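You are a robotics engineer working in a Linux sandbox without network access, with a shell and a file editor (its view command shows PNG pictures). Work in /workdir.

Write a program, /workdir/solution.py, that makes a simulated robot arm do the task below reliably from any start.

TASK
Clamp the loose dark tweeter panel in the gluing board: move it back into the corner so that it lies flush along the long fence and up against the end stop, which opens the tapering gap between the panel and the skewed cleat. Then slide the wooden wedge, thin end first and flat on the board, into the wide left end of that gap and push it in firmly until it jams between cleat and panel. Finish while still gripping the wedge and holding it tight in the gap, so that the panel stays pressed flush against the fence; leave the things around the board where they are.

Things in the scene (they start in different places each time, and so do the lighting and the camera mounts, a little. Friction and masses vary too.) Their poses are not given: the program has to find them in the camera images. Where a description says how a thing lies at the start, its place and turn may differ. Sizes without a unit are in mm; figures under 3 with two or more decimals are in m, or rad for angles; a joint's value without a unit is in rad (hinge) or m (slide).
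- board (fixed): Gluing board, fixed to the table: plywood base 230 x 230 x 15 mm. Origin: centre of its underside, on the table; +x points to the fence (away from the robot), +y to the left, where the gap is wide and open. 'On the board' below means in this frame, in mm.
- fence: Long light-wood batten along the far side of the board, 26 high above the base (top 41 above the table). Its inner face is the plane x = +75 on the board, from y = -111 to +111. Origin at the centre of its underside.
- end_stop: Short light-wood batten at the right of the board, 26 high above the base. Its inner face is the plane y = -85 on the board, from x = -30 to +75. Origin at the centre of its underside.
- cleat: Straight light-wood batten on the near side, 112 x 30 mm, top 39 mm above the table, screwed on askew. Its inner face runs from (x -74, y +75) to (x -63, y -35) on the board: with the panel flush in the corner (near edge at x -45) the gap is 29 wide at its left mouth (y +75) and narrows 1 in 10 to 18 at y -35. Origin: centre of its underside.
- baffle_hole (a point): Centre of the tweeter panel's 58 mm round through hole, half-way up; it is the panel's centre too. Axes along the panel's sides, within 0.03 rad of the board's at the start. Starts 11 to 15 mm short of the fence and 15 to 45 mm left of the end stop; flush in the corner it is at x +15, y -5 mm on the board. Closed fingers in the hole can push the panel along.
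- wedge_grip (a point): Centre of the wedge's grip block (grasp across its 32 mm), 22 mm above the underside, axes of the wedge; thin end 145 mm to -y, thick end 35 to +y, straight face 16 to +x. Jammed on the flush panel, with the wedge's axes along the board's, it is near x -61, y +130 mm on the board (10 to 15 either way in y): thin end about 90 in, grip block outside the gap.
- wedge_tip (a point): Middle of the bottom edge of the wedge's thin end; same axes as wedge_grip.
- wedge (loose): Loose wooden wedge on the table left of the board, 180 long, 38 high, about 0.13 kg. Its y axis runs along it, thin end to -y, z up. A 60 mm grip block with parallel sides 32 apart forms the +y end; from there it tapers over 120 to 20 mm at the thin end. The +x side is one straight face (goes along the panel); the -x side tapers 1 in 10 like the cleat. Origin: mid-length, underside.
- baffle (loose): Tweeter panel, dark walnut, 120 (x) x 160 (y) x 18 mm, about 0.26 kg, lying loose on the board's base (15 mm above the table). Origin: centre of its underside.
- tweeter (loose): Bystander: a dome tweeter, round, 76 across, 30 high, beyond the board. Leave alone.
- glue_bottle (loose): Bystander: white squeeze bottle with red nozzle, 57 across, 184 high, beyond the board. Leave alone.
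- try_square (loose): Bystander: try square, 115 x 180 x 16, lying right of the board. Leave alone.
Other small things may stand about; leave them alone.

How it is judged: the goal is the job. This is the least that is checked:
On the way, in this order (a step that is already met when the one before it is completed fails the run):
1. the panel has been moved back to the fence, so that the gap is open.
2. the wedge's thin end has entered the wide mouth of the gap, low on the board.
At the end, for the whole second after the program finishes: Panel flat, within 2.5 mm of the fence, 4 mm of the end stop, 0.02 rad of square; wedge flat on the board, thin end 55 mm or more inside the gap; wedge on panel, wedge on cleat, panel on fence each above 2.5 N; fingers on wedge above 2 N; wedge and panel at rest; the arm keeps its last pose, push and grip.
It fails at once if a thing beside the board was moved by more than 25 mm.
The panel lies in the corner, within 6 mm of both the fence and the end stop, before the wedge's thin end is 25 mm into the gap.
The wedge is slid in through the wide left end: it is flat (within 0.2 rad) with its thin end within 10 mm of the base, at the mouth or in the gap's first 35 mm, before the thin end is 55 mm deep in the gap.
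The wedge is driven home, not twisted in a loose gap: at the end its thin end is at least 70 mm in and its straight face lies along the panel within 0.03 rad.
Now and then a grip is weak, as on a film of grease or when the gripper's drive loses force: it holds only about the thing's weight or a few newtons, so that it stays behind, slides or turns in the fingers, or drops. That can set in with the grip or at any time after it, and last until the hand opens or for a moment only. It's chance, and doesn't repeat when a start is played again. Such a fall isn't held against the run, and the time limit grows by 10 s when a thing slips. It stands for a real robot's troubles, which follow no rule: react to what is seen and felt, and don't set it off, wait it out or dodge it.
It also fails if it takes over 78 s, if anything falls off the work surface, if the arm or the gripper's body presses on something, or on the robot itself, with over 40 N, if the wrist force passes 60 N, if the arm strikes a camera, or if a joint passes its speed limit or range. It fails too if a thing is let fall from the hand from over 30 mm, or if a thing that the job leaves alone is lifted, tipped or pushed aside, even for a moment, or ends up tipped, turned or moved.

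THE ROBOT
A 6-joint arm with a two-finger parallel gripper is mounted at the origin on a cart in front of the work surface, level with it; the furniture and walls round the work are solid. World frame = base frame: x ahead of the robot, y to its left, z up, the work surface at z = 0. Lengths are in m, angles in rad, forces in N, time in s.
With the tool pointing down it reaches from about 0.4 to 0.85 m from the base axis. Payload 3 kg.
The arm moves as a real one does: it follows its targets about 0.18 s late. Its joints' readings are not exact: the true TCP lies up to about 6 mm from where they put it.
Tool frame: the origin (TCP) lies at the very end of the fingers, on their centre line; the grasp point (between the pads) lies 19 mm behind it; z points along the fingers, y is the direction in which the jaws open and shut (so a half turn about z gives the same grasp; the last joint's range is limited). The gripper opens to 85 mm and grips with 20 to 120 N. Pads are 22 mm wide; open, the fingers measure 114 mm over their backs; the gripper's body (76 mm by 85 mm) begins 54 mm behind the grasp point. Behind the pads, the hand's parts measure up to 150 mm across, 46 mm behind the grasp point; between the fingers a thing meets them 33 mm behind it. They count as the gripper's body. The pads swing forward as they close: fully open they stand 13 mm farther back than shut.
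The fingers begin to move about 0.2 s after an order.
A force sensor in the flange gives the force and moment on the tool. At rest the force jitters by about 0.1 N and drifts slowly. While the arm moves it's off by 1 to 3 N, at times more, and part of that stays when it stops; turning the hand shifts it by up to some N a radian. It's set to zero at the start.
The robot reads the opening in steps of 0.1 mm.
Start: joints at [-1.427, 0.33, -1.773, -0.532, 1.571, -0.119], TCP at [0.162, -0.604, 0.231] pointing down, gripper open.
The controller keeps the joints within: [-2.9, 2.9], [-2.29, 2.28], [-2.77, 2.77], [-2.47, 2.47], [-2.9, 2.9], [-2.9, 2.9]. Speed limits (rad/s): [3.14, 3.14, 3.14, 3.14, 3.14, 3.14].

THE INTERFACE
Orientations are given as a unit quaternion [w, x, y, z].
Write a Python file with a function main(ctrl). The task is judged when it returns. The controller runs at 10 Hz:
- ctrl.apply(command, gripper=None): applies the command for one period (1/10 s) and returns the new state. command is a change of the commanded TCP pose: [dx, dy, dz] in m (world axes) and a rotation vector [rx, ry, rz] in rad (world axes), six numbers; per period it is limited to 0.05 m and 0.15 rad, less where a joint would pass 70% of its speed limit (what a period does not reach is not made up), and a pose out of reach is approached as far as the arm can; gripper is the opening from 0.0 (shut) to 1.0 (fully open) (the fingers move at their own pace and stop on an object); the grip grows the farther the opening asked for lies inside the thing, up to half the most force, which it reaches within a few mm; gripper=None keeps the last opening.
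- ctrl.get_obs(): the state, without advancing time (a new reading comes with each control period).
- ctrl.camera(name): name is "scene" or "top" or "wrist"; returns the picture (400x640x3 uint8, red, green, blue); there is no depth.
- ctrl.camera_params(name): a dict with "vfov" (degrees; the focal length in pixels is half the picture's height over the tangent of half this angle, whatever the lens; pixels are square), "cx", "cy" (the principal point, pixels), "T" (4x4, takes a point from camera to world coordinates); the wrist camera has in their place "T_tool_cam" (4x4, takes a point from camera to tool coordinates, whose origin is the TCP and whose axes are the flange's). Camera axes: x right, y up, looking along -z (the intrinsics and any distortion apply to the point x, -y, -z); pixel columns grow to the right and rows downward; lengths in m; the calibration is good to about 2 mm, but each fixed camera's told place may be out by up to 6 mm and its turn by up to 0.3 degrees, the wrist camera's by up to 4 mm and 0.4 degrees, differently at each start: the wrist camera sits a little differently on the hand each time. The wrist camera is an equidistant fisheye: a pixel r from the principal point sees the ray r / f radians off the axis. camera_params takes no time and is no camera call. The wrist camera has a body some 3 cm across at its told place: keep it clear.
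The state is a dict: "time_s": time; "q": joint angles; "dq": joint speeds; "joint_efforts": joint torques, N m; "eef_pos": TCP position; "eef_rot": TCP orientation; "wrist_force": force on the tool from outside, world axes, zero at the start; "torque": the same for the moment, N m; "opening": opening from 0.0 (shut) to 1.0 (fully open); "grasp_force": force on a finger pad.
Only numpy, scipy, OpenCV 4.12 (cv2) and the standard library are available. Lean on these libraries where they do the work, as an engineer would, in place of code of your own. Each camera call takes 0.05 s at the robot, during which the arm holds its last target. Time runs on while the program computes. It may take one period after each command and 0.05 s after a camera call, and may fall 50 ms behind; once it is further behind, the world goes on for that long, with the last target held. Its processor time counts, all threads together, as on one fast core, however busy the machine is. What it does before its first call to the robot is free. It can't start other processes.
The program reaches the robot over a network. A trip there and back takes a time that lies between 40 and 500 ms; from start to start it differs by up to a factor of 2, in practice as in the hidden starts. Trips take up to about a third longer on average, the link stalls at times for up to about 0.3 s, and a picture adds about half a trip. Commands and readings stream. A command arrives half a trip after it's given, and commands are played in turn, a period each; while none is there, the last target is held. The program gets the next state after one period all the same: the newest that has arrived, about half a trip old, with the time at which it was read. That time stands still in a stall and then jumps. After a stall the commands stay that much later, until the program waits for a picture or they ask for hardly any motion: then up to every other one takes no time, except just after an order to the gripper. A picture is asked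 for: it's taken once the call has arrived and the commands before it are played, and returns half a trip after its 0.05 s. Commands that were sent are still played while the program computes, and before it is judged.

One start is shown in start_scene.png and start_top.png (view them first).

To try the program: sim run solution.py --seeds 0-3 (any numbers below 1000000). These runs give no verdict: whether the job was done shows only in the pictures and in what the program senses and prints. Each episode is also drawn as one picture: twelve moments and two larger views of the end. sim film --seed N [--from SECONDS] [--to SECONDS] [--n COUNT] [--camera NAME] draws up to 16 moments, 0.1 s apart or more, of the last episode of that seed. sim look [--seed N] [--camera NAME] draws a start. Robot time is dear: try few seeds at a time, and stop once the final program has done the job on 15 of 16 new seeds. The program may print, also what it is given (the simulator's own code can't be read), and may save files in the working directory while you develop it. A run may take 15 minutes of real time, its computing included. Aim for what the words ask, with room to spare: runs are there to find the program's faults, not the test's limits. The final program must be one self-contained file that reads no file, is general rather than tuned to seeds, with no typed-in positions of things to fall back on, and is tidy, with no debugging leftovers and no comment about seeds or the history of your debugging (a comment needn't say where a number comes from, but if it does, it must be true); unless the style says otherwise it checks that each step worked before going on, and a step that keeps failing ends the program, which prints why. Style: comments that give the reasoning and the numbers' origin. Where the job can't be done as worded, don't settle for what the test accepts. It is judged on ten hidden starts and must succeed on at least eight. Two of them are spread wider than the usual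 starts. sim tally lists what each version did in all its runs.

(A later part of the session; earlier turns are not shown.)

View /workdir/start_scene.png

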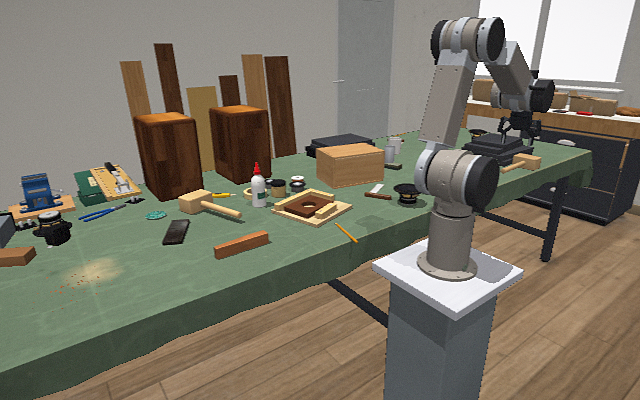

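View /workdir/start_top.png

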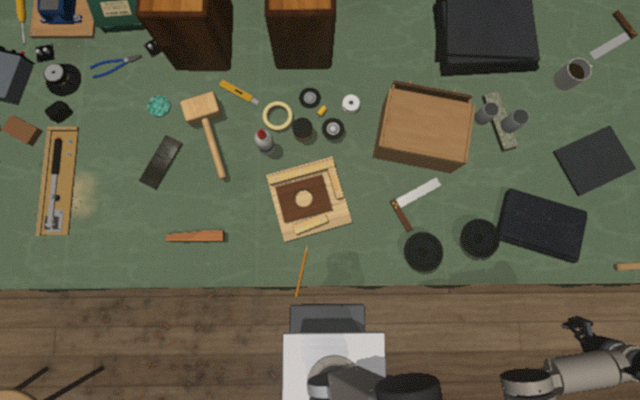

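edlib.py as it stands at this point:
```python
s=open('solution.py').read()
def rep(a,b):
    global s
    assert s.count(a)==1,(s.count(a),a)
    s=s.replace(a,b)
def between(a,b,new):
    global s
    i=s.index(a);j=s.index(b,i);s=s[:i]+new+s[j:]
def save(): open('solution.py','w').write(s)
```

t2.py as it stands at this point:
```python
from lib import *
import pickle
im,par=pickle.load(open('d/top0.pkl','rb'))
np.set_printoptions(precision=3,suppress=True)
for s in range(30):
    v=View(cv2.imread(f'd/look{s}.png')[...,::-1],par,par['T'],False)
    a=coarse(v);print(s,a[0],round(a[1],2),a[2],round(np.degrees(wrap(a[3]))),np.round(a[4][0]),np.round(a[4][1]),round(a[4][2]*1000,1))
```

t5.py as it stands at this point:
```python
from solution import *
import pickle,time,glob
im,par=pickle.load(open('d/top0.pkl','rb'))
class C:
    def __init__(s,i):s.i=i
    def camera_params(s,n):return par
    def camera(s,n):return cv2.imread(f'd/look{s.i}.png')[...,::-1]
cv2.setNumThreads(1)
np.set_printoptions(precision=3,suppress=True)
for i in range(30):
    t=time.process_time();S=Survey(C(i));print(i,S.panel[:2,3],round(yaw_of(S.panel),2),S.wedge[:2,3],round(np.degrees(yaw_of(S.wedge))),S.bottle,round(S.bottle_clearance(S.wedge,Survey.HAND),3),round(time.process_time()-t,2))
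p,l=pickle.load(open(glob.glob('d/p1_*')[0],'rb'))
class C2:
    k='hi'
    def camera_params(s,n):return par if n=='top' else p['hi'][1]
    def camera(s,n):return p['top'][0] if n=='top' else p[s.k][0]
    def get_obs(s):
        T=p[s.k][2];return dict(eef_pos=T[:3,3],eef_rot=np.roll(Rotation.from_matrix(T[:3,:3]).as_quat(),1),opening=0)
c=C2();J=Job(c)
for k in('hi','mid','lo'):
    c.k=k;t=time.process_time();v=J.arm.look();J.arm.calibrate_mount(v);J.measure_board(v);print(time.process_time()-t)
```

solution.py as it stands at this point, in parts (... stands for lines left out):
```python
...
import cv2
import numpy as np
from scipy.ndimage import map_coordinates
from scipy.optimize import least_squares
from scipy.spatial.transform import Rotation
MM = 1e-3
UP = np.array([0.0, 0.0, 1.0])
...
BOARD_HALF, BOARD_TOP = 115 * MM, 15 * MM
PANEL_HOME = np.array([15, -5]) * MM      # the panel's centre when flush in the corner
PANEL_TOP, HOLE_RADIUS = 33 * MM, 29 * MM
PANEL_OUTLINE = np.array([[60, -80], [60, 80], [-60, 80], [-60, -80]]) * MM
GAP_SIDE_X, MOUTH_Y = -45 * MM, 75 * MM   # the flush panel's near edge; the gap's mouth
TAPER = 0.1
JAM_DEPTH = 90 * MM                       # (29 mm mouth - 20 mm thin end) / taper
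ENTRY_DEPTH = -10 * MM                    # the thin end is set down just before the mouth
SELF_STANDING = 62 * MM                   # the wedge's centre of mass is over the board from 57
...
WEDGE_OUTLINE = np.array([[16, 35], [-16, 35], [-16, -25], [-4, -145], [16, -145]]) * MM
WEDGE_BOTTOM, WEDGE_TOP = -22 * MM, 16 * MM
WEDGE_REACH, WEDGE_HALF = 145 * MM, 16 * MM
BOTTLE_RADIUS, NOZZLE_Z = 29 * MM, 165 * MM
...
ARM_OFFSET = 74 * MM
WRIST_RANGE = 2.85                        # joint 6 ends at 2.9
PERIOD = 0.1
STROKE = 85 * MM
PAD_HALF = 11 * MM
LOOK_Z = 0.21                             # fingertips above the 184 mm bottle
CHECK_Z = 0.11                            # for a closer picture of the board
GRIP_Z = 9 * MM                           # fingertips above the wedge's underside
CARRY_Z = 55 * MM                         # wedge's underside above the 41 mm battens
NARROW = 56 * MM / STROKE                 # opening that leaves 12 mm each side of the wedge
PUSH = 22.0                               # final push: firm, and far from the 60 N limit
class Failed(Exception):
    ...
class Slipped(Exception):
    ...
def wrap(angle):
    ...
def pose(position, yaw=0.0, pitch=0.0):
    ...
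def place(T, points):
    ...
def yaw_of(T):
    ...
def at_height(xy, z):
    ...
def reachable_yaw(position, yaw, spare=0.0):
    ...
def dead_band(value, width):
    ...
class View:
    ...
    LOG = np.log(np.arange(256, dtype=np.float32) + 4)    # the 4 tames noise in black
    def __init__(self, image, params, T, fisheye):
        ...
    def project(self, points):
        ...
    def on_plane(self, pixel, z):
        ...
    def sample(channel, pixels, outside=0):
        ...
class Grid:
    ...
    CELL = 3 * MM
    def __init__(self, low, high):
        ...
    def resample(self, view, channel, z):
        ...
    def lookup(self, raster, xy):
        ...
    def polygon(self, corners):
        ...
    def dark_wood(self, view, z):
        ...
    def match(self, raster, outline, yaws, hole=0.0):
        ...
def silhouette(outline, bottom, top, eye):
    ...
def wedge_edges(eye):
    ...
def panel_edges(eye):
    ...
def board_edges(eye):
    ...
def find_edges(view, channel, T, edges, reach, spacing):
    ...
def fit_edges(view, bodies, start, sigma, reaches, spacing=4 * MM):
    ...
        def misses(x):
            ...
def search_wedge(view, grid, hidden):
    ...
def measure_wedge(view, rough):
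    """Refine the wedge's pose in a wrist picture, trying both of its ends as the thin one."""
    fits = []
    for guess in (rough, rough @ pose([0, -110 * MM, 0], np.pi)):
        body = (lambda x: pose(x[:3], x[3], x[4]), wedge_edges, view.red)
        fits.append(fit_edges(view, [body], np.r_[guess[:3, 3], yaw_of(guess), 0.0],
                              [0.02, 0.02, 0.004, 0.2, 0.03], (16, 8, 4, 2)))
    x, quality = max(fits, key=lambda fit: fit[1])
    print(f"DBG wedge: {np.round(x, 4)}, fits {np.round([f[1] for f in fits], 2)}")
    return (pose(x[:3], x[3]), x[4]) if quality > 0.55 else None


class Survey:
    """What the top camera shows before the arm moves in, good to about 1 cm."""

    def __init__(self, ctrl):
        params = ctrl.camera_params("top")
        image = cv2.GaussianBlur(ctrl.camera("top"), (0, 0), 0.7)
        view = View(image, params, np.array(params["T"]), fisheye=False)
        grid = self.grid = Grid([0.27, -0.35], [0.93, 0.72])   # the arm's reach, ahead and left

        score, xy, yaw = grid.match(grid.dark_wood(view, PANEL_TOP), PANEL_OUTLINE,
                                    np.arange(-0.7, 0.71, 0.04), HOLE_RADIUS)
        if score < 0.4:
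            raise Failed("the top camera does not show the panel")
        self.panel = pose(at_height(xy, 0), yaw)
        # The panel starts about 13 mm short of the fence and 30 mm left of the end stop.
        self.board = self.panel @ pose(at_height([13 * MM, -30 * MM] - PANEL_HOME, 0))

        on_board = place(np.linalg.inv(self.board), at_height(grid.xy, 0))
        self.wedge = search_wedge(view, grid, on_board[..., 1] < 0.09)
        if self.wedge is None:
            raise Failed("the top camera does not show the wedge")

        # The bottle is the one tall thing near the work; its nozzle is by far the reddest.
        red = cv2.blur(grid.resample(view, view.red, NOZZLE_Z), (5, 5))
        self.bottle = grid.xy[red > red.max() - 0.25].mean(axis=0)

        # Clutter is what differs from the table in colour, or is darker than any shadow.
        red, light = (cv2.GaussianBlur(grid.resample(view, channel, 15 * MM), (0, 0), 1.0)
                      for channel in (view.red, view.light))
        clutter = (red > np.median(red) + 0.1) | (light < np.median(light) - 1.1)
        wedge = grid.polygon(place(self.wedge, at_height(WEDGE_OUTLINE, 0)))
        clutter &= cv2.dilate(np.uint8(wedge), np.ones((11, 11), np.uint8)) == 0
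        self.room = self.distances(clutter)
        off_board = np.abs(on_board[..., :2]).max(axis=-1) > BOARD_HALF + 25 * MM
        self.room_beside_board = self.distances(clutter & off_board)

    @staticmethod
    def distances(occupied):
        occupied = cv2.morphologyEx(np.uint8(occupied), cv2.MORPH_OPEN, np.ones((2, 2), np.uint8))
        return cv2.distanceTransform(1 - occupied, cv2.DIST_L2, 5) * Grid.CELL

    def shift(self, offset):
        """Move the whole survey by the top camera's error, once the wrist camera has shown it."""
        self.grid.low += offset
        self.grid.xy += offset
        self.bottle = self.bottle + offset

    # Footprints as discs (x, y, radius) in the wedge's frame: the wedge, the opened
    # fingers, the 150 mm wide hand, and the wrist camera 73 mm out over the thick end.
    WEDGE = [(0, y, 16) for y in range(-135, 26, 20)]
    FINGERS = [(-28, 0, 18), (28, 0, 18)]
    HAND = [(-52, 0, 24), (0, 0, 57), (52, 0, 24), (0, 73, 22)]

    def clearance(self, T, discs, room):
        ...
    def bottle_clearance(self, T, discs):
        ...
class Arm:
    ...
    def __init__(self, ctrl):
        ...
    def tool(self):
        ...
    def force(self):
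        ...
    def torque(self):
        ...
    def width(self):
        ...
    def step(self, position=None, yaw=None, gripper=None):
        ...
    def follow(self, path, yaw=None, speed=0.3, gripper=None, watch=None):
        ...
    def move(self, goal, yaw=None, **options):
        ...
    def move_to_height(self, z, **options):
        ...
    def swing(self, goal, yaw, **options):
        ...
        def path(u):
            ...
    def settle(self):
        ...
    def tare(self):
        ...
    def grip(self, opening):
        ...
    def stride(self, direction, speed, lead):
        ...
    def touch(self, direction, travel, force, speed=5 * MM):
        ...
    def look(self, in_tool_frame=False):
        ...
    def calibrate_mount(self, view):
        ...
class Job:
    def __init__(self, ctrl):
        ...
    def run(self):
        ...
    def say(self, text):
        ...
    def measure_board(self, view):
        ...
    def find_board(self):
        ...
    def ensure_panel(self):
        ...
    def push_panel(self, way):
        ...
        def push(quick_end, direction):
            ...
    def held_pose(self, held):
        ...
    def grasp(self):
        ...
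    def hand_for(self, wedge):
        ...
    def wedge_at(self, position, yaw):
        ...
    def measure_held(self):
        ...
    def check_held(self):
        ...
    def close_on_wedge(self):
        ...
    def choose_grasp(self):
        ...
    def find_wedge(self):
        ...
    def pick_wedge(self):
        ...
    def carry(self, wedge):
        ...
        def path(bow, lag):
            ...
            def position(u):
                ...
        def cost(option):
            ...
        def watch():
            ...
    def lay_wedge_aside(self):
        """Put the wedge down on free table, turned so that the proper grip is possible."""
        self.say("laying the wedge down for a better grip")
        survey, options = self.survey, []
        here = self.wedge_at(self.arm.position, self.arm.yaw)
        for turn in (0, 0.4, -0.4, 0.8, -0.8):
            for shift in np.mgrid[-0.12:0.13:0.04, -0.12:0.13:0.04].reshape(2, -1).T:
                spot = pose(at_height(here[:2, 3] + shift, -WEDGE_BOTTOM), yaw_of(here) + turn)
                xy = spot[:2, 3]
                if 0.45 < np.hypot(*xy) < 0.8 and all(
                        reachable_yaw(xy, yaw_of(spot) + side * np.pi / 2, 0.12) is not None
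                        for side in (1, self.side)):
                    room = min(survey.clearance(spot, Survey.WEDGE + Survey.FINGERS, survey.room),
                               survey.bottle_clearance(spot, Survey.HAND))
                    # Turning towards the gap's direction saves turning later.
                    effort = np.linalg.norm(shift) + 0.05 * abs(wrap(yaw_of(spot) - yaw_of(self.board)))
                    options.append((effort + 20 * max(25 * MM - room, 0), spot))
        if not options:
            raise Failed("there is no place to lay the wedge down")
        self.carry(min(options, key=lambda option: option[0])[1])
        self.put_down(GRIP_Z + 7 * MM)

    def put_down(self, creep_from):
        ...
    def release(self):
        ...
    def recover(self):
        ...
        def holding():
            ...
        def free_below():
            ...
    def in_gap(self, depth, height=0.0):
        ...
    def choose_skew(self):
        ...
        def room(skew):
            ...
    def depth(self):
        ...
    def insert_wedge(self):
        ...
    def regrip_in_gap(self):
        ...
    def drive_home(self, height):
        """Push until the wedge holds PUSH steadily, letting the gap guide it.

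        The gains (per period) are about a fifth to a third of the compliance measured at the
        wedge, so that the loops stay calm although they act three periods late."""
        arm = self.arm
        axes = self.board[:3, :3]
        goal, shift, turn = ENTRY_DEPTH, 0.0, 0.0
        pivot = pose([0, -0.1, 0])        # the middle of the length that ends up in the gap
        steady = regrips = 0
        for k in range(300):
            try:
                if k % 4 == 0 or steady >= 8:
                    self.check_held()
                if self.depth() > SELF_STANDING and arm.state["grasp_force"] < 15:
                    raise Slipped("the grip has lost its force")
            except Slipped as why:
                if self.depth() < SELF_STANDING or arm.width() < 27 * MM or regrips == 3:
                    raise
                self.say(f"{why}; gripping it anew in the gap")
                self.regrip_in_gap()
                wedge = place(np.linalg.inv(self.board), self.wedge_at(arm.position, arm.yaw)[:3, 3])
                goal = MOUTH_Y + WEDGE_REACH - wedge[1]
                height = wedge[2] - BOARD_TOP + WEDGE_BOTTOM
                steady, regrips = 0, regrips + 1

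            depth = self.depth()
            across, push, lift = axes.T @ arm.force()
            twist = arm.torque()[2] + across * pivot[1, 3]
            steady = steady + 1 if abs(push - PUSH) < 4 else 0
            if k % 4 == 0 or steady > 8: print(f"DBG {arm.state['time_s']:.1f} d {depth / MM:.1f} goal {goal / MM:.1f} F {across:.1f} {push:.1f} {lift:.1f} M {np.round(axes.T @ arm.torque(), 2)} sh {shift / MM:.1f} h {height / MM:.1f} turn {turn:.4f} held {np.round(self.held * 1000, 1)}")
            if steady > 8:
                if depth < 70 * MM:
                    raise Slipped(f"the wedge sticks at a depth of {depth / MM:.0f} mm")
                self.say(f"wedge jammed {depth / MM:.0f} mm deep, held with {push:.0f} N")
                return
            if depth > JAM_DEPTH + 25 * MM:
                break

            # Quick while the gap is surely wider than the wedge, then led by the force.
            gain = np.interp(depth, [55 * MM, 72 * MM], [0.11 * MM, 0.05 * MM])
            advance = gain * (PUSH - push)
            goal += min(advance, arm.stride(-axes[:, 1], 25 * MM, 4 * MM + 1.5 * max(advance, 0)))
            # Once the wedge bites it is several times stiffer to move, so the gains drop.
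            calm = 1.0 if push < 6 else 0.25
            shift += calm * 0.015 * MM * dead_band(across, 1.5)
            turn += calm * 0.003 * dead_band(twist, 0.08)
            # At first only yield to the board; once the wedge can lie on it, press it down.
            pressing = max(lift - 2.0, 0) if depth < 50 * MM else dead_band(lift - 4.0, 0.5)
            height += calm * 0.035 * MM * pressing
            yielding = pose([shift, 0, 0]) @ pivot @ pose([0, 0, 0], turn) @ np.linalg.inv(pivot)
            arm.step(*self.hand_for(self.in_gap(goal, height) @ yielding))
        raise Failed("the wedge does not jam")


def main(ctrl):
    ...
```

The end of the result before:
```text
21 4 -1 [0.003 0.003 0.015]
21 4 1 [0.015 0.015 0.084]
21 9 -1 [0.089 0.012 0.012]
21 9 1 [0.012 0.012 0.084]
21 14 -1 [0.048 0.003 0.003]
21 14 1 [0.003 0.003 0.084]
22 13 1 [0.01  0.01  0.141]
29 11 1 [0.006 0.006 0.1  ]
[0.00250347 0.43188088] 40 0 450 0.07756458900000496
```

```bash
cd /workdir; cat > t7.py <<'E'
from solution import *
import pickle
im,par=pickle.load(open('d/top0.pkl','rb'))
class C:
    def __init__(s,i):s.i=i
    def camera_params(s,n):return par
    def camera(s,n):return cv2.imread(f'd/look{s.i}.png')[...,::-1]
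out=[]
for i in range(30):
    S=Survey(C(i));a=cv2.cvtColor(np.uint8(np.where(S.room==0,0,np.clip(100+S.room*3000,0,255))),cv2.COLOR_GRAY2BGR)
    cv2.circle(a,tuple(np.int32((S.bottle-S.grid.low)/.003)[::-1].tolist()),10,(0,0,255),2)
    a=a[::-1,::-1].copy();cv2.putText(a,str(i),(5,20),0,.7,(0,255,255),2);out.append(a)
cv2.imwrite('m.png',np.vstack([np.hstack(out[i:i+5]) for i in range(0,30,5)]))
E
python3 t7.py
```

View /workdir/m.png

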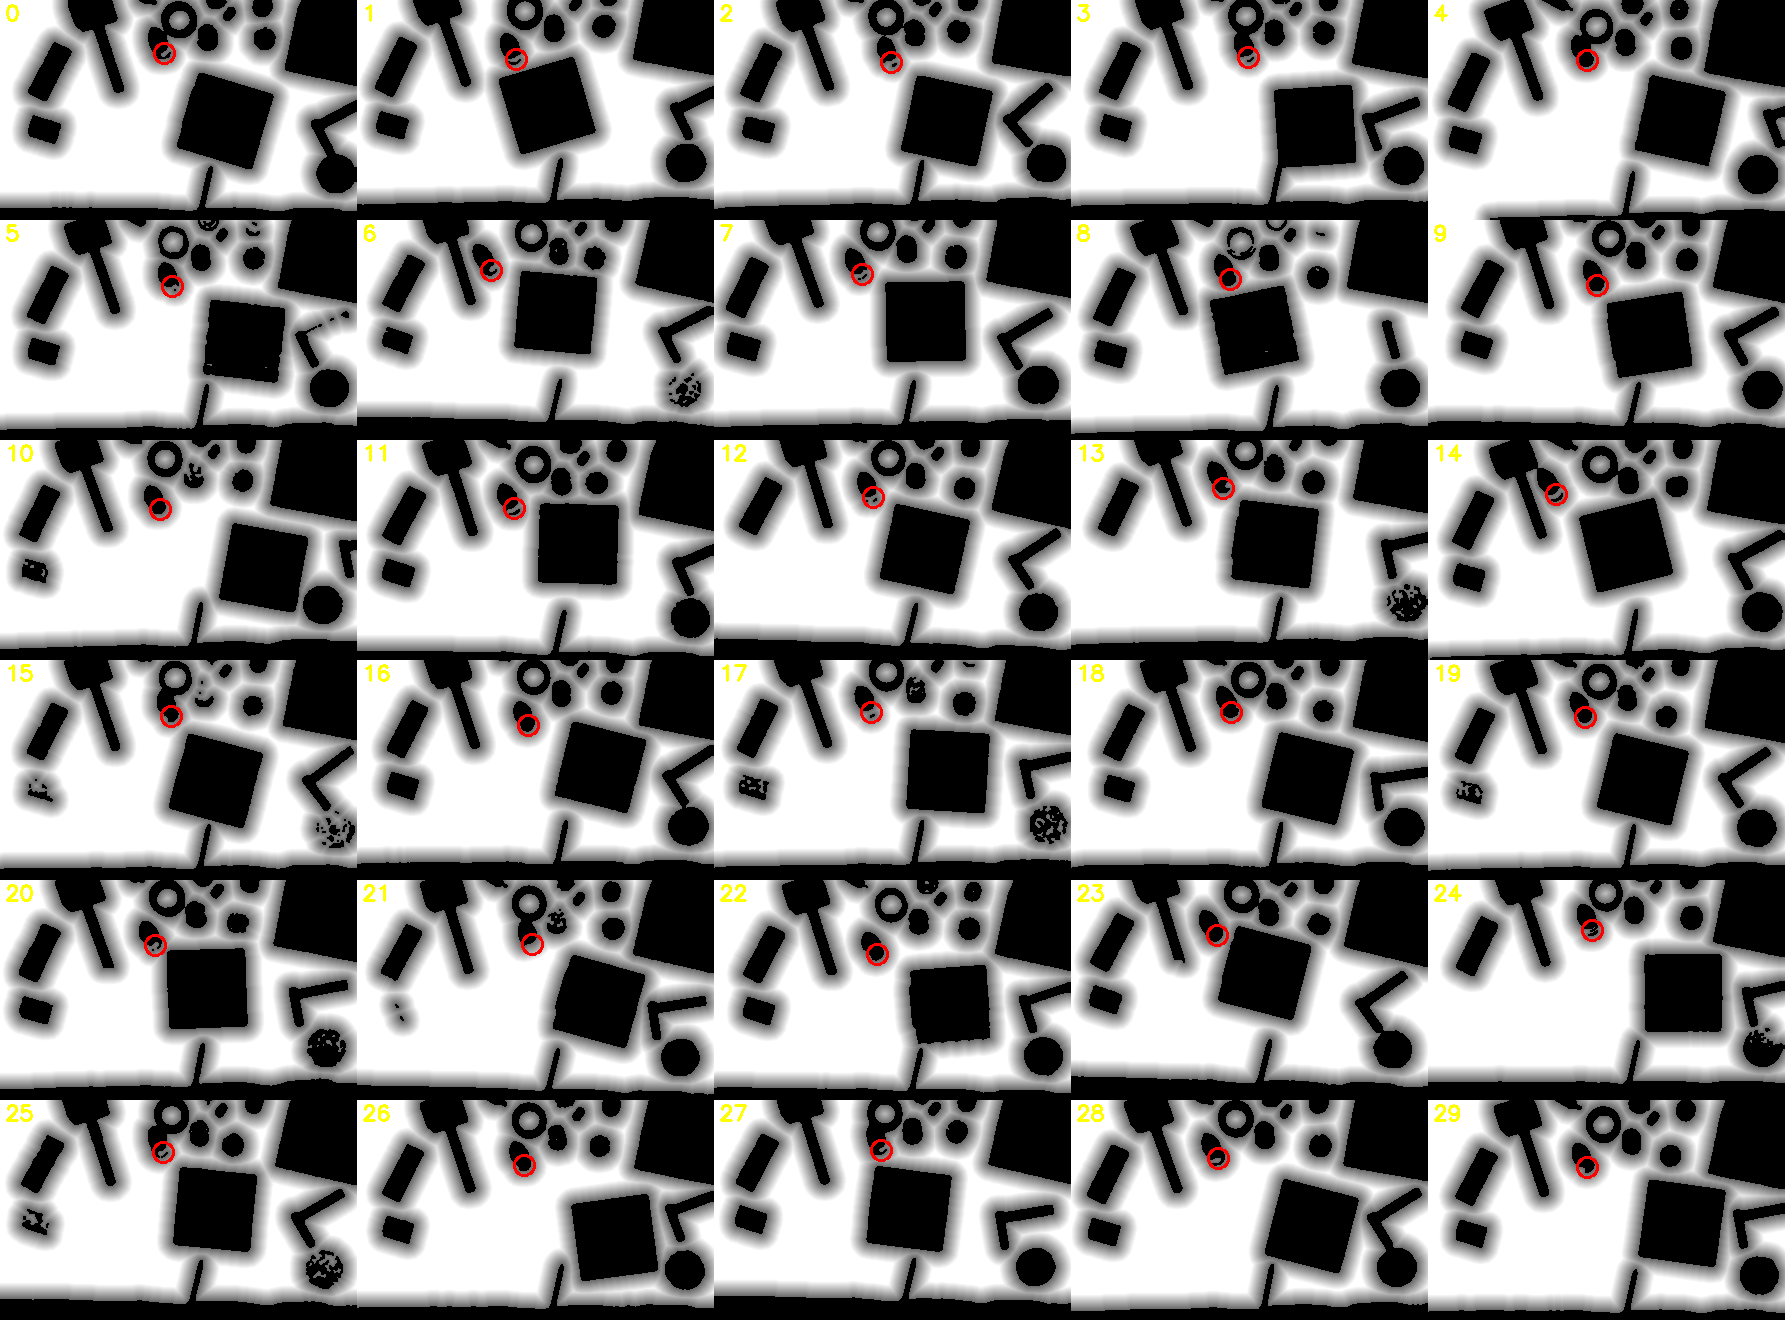

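```bash
cd /workdir; cat > ed3.py <<'E'
from edlib import *
rep("        clutter = (red > np.median(red) + 0.1) | (light < np.median(light) - 1.1)","        clutter = (red - np.median(red)) / 0.1 + np.maximum(np.median(light) - light - 0.55, 0) / 0.4 > 1")
rep("survey.bottle_clearance(spot, Survey.HAND))","survey.bottle_clearance(spot, Survey.HAND_EITHER_WAY))")
rep("(0, 73, 22)]\n","(0, 73, 22)]\n    HAND_EITHER_WAY = HAND + [(0, -73, 22)]\n")
save()
s=open('solution.py').read()
s=s.replace('if k % 4 == 0 or steady > 8: print','if (k % 4 == 0 and depth > .078) or steady > 8 or abs(across) > 4: print')
open('solution.py','w').write(s)
E
python3 ed3.py; python3 t7.py; python3 t6.py; cat solution.py rec.py > dev.py; sim run dev.py --seeds 26,20,27,11
```

View /workdir/m.png

```text
21 1 -1 [0.003 0.003 0.015]
21 1 1 [0.015 0.015 0.084]
21 6 -1 [0.089 0.012 0.012]
21 6 1 [0.012 0.012 0.084]
21 11 -1 [0.048 0.003 0.003]
21 11 1 [0.003 0.003 0.084]
22 10 1 [0.01  0.01  0.141]
29 9 1 [0.006 0.006 0.1  ]
[0.00250347 0.43188088] 40 0 450 0.06449878300000478
seed 26: ran (42.78 s, 0.38 s of it while the program computed)
  peaks (forces smoothed over 0.04 s; joint_speed as a share of its limit): {'wrist_N': 29.34, 'joint_speed': 0.52}
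  printed:
    tag 44892
    DBG camera mount corrected by [-1.2  5.2  0. ] mm
      3.9 s: panel 11.4 mm from the fence, 31.1 mm from the stop
    DBG askew -0.010 fit 1.00, board [ 0.5057 -0.0742  0.0022  0.1312]
    DBG top error [ 7.8 -0.9] [0.73020667 0.20003298]
     13.9 s: panel -0.7 mm from the fence, 0.6 mm from the stop
    DBG askew 0.004 fit 1.00, board [ 0.5057 -0.0747  0.0019  0.1316]
    DBG wedge: [ 0.611   0.1941  0.024  -2.821   0.0044], fits [1.   0.37]
     21.1 s: wedge gripped
    DBG skew -0.3
    DBG touch [ 0.   0.  -0.4]
    DBG 38.0 d 78.8 goal 79.1 F 4.1 4.0 5.0 M [ 0.24 -0.88  0.28] sh 0.0 h -0.4 turn -0.0001 held [ -0.5   0.1  -0.1  12.7 -29.9]
    DBG 38.1 d 79.2 goal 80.0 F 4.5 4.5 4.5 M [ 0.28 -1.    0.32] sh 0.0 h -0.4 turn -0.0003 held [ -0.5   0.1  -0.1  12.7 -29.9]
    DBG 38.2 d 79.5 goal 80.8 F 5.2 4.2 4.6 M [ 0.32 -1.12  0.36] sh 0.1 h -0.4 turn -0.0004 held [ -0.5   0.1  -0.1  12.7 -29.9]
    DBG 38.3 d 80.1 goal 81.7 F 5.7 4.6 4.6 M [ 0.37 -1.31  0.41] sh 0.1 h -0.4 turn -0.0006 held [ -0.5   0.1  -0.1  12.7 -29.9]
    DBG 38.5 d 81.6 goal 82.6 F 12.5 10.9 4.8 M [ 1.44 -2.61  0.36] sh 0.2 h -0.4 turn -0.0009 held [ -0.4   0.3   0.4  16.1 -29.8]
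    DBG 38.7 d 82.0 goal 83.2 F 13.7 12.7 4.8 M [ 1.76 -2.94  0.33] sh 0.2 h -0.4 turn -0.0015 held [ -0.4   0.3   0.4  16.1 -29.8]
    DBG 38.7 d 82.1 goal 83.6 F 14.6 13.9 5.1 M [ 1.91 -3.1   0.31] sh 0.3 h -0.4 turn -0.0022 held [ -0.4   0.3   0.4  16.1 -29.8]
    DBG 38.9 d 82.5 goal 84.0 F 11.4 11.0 4.4 M [ 1.49 -2.48  0.24] sh 0.3 h -0.4 turn -0.0030 held [ -0.4   0.3   0.4  16.1 -29.8]
    DBG 39.2 d 84.2 goal 84.6 F 7.8 7.4 2.4 M [ 0.92 -1.66  0.21] sh 0.4 h -0.4 turn -0.0037 held [ -0.4   0.3   0.4  14.9 -30.8]
    DBG 39.3 d 84.5 goal 85.3 F 7.5 7.3 2.0 M [ 0.9  -1.63  0.22] sh 0.4 h -0.4 turn -0.0040 held [ -0.4   0.3   0.4  14.9 -30.8]
    DBG 39.4 d 84.7 goal 86.0 F 7.5 7.2 2.3 M [ 0.83 -1.61  0.24] sh 0.4 h -0.4 turn -0.0044 held [ -0.4   0.3   0.4  14.9 -30.8]
    DBG 39.5 d 85.2 goal 86.8 F 6.7 7.4 1.9 M [ 0.93 -1.52  0.15] sh 0.4 h -0.4 turn -0.0047 held [ -0.4   0.3   0.4  14.9 -30.8]
    DBG 39.7 d 86.8 goal 87.5 F 6.6 8.6 1.9 M [ 1.19 -1.45  0.03] sh 0.5 h -0.4 turn -0.0050 held [ -0.4   0.2   0.3  14.2 -24.8]
    DBG 39.8 d 87.2 goal 88.2 F 6.7 9.1 1.7 M [ 1.3  -1.45 -0.01] sh 0.5 h -0.4 turn -0.0054 held [ -0.4   0.2   0.3  14.2 -24.8]
    DBG 39.9 d 87.4 goal 88.8 F 6.5 9.7 1.7 M [ 1.4  -1.42 -0.04] sh 0.5 h -0.4 turn -0.0059 held [ -0.4   0.2   0.3  14.2 -24.8]
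    DBG 40.0 d 87.8 goal 89.4 F 5.9 11.0 1.9 M [ 1.64 -1.37 -0.07] sh 0.5 h -0.5 turn -0.0063 held [ -0.4   0.2   0.3  14.2 -24.8]
    DBG 40.3 d 88.4 goal 90.0 F 2.2 19.5 3.5 M [ 3.16 -0.81 -0.17] sh 0.5 h -0.5 turn -0.0068 held [ -0.4   0.3   0.4  13.3 -25.3]
    DBG 40.9 d 88.6 goal 90.2 F 1.1 21.0 3.8 M [ 3.32 -0.62 -0.16] sh 0.5 h -0.5 turn -0.0075 held [ -0.4   0.3   0.3  13.4 -25.3]
    DBG 41.4 d 88.6 goal 90.4 F 0.9 21.0 4.0 M [ 3.32 -0.62 -0.16] sh 0.5 h -0.5 turn -0.0080 held [ -0.4   0.3   0.3  13.2 -25.1]
     41.4 s: wedge jammed 89 mm deep, held with 21 N
    held min [ -0.5   0.1  -0.2   8.7 -30.8   0.8] 0.84 max [ -0.4   0.4   0.6  16.3 -15.1   1. ]
seed 20: ran (53.31 s, 0.38 s of it while the program computed)
  peaks (forces smoothed over 0.04 s; joint_speed as a share of its limit): {'wrist_N': 28.23, 'joint_speed': 0.58}
  printed:
    tag 72407
    DBG camera mount corrected by [-1.4  1.9  0. ] mm
      3.9 s: panel 13.1 mm from the fence, 18.0 mm from the stop
    DBG askew 0.020 fit 1.00, board [0.5879 0.0706 0.0033 0.025 ]
    DBG top error [ 4.5 10.6] [0.72988345 0.23255998]
     13.4 s: panel -0.3 mm from the fence, 0.6 mm from the stop
    DBG askew 0.003 fit 1.00, board [0.588  0.0711 0.0034 0.0237]
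    DBG wedge: [5.0880e-01 3.0810e-01 2.4200e-02 2.0283e+00 7.0000e-04], fits [1.   0.45]
     19.3 s: wedge gripped
     20.4 s: laying the wedge down for a better grip
    DBG wedge: [0.5058 0.3068 0.0255 1.2257 0.0026], fits [1.   0.23]
     34.0 s: wedge gripped
    DBG skew 0.0
    DBG touch [ 0.  0. -2.]
    DBG 48.5 d 79.0 goal 79.0 F -0.2 1.7 6.3 M [ 0.19 -0.04  0.01] sh 0.0 h -1.1 turn 0.0000 held [ -0.1   1.6  -1.1  11.7 -30.4]
    DBG 49.1 d 83.1 goal 83.1 F 2.8 1.9 2.0 M [ 0.32 -0.65  0.19] sh 0.0 h -0.9 turn 0.0000 held [ -0.1   1.6  -1.3  11.8 -30.8]
    DBG 49.2 d 83.8 goal 84.1 F 4.1 2.2 1.8 M [ 0.35 -0.78  0.23] sh 0.0 h -1.0 turn -0.0000 held [ -0.1   1.6  -1.3  11.8 -30.8]
    DBG 49.3 d 84.2 goal 85.1 F 4.2 1.9 1.3 M [ 0.38 -0.86  0.25] sh 0.1 h -1.1 turn -0.0003 held [ -0.1   1.6  -1.3  11.8 -30.8]
    DBG 49.4 d 84.7 goal 86.1 F 4.7 2.7 1.6 M [ 0.46 -0.92  0.22] sh 0.1 h -1.1 turn -0.0006 held [ -0.1   1.6  -1.3  11.8 -30.8]
    DBG 49.6 d 86.9 goal 87.0 F 4.3 4.1 2.4 M [ 0.81 -0.88  0.  ] sh 0.1 h -1.2 turn -0.0011 held [ -0.1   1.6  -1.2  11.8 -30.7]
    DBG 49.8 d 87.4 goal 87.9 F 4.3 5.3 3.1 M [ 0.9  -0.86 -0.05] sh 0.2 h -1.2 turn -0.0022 held [ -0.1   1.6  -1.2  11.8 -30.7]
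    DBG 49.8 d 87.7 goal 88.8 F 4.1 5.7 3.3 M [ 0.95 -0.83 -0.08] sh 0.2 h -1.3 turn -0.0034 held [ -0.1   1.6  -1.2  11.8 -30.7]
    DBG 50.2 d 88.7 goal 90.4 F 2.3 13.9 3.3 M [ 2.3  -0.68 -0.04] sh 0.3 h -1.3 turn -0.0048 held [ -0.1   1.6  -1.2  11.2 -31.8]
    DBG 50.8 d 89.0 goal 91.6 F 3.7 20.4 2.2 M [ 3.38 -1.06 -0.08] sh 0.3 h -1.3 turn -0.0055 held [ -0.1   1.7  -1.2  10.9 -32.9]
    DBG 51.4 d 89.0 goal 91.9 F 2.9 21.6 2.3 M [ 3.64 -0.95 -0.07] sh 0.3 h -1.3 turn -0.0066 held [ -0.1   1.7  -1.2  11.4 -33.3]
    DBG 51.9 d 89.0 goal 91.9 F 2.5 21.8 2.5 M [ 3.68 -0.85 -0.06] sh 0.3 h -1.4 turn -0.0075 held [ -0.2   1.7  -1.1   9.8 -32.7]
     51.9 s: wedge jammed 89 mm deep, held with 22 N
    held min [ -0.2  -0.   -1.7  -1.7 -35.3   1. ] 0.99 max [ 0.3  2.  -0.8 15.6 -4.3  1. ]
seed 27: ran (38.08 s, 0.37 s of it while the program computed)
  peaks (forces smoothed over 0.04 s; joint_speed as a share of its limit): {'wrist_N': 25.02, 'joint_speed': 0.5}
  printed:
    tag 54354
    DBG camera mount corrected by [-3.4  1.2  0. ] mm
      3.9 s: panel 11.7 mm from the fence, 38.8 mm from the stop
    DBG askew -0.012 fit 1.00, board [ 0.5764  0.108   0.0009 -0.0924]
    DBG top error [0.9 8.4] [0.76085137 0.20409601]
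     13.1 s: panel 0.2 mm from the fence, 0.4 mm from the stop
    DBG askew -0.001 fit 1.00, board [ 0.5755  0.1072  0.0012 -0.0936]
    DBG wedge: [ 0.6236  0.2949  0.0207 -1.7351  0.0058], fits [1.  0.4]
     19.3 s: wedge gripped
    DBG skew 0.0
    DBG touch [ 0.   0.  -0.1]
    DBG 33.5 d 79.9 goal 80.3 F -0.4 1.4 3.7 M [-0.29 -0.02  0.01] sh -0.0 h -0.9 turn 0.0001 held [-0.1 -1.4  0.5  8.8 -2.8]
    DBG 34.0 d 83.8 goal 84.4 F -2.7 2.2 6.2 M [-0.13  0.38 -0.14] sh -0.0 h -0.9 turn 0.0001 held [-0.1 -1.4  0.6  8.7 -1.6]
    DBG 34.5 d 87.6 goal 88.4 F -2.7 3.5 4.7 M [-0.02  0.38 -0.02] sh -0.1 h -0.6 turn 0.0009 held [-0.1 -1.4  0.5  9.  -1.4]
    DBG 35.1 d 89.1 goal 91.7 F 0.7 15.1 2.7 M [ 2.1  -0.52 -0.25] sh -0.1 h -0.6 turn 0.0027 held [-0.1 -1.3  0.5  8.4 -2.8]
    DBG 35.6 d 89.5 goal 92.8 F 2.1 20.4 2.7 M [ 3.09 -0.9  -0.3 ] sh -0.1 h -0.7 turn 0.0017 held [-0.1 -1.3  0.5  7.8 -2.3]
    DBG 36.1 d 89.5 goal 93.0 F 1.5 22.8 3.0 M [ 3.47 -0.79 -0.3 ] sh -0.1 h -0.7 turn 0.0004 held [-0.1 -1.3  0.3  8.6 -2.9]
    DBG 36.7 d 89.5 goal 92.8 F 1.2 22.5 3.2 M [ 3.49 -0.79 -0.3 ] sh -0.1 h -0.7 turn -0.0007 held [-0.1 -1.3  0.5  8.3 -2.5]
     36.7 s: wedge jammed 90 mm deep, held with 23 N
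    held min [-0.1 -1.5 -0.4  4.9 -4.1  0.9] 0.92 max [-0.1 -1.3  0.7  9.2  3.3  1. ]
seed 11: ran (13.35 s, 0.31 s of it while the program computed)
  peaks (forces smoothed over 0.04 s; joint_speed as a share of its limit): {'wrist_N': 54.76, 'joint_speed': 0.2}
  printed:
    tag 43297
    DBG camera mount corrected by [-2.1  3.7  0. ] mm
      4.0 s: panel 13.9 mm from the fence, 34.6 mm from the stop
    DBG askew 0.011 fit 0.81, board [ 6.266e-01  3.110e-02  4.000e-04 -2.040e-02]
    DBG top error [13.3  5.7] [0.73484796 0.24674656]
    Stopped: the arm does not reach [0.644 0.011 0.022]
seed 11 drawn, picture: /workdir/pics/film_10_11.png
seed 20 drawn, picture: /workdir/pics/film_10_20.png
seed 26 drawn, picture: /workdir/pics/film_10_26.png
seed 27 drawn, picture: /workdir/pics/film_10_27.png
4 run
```

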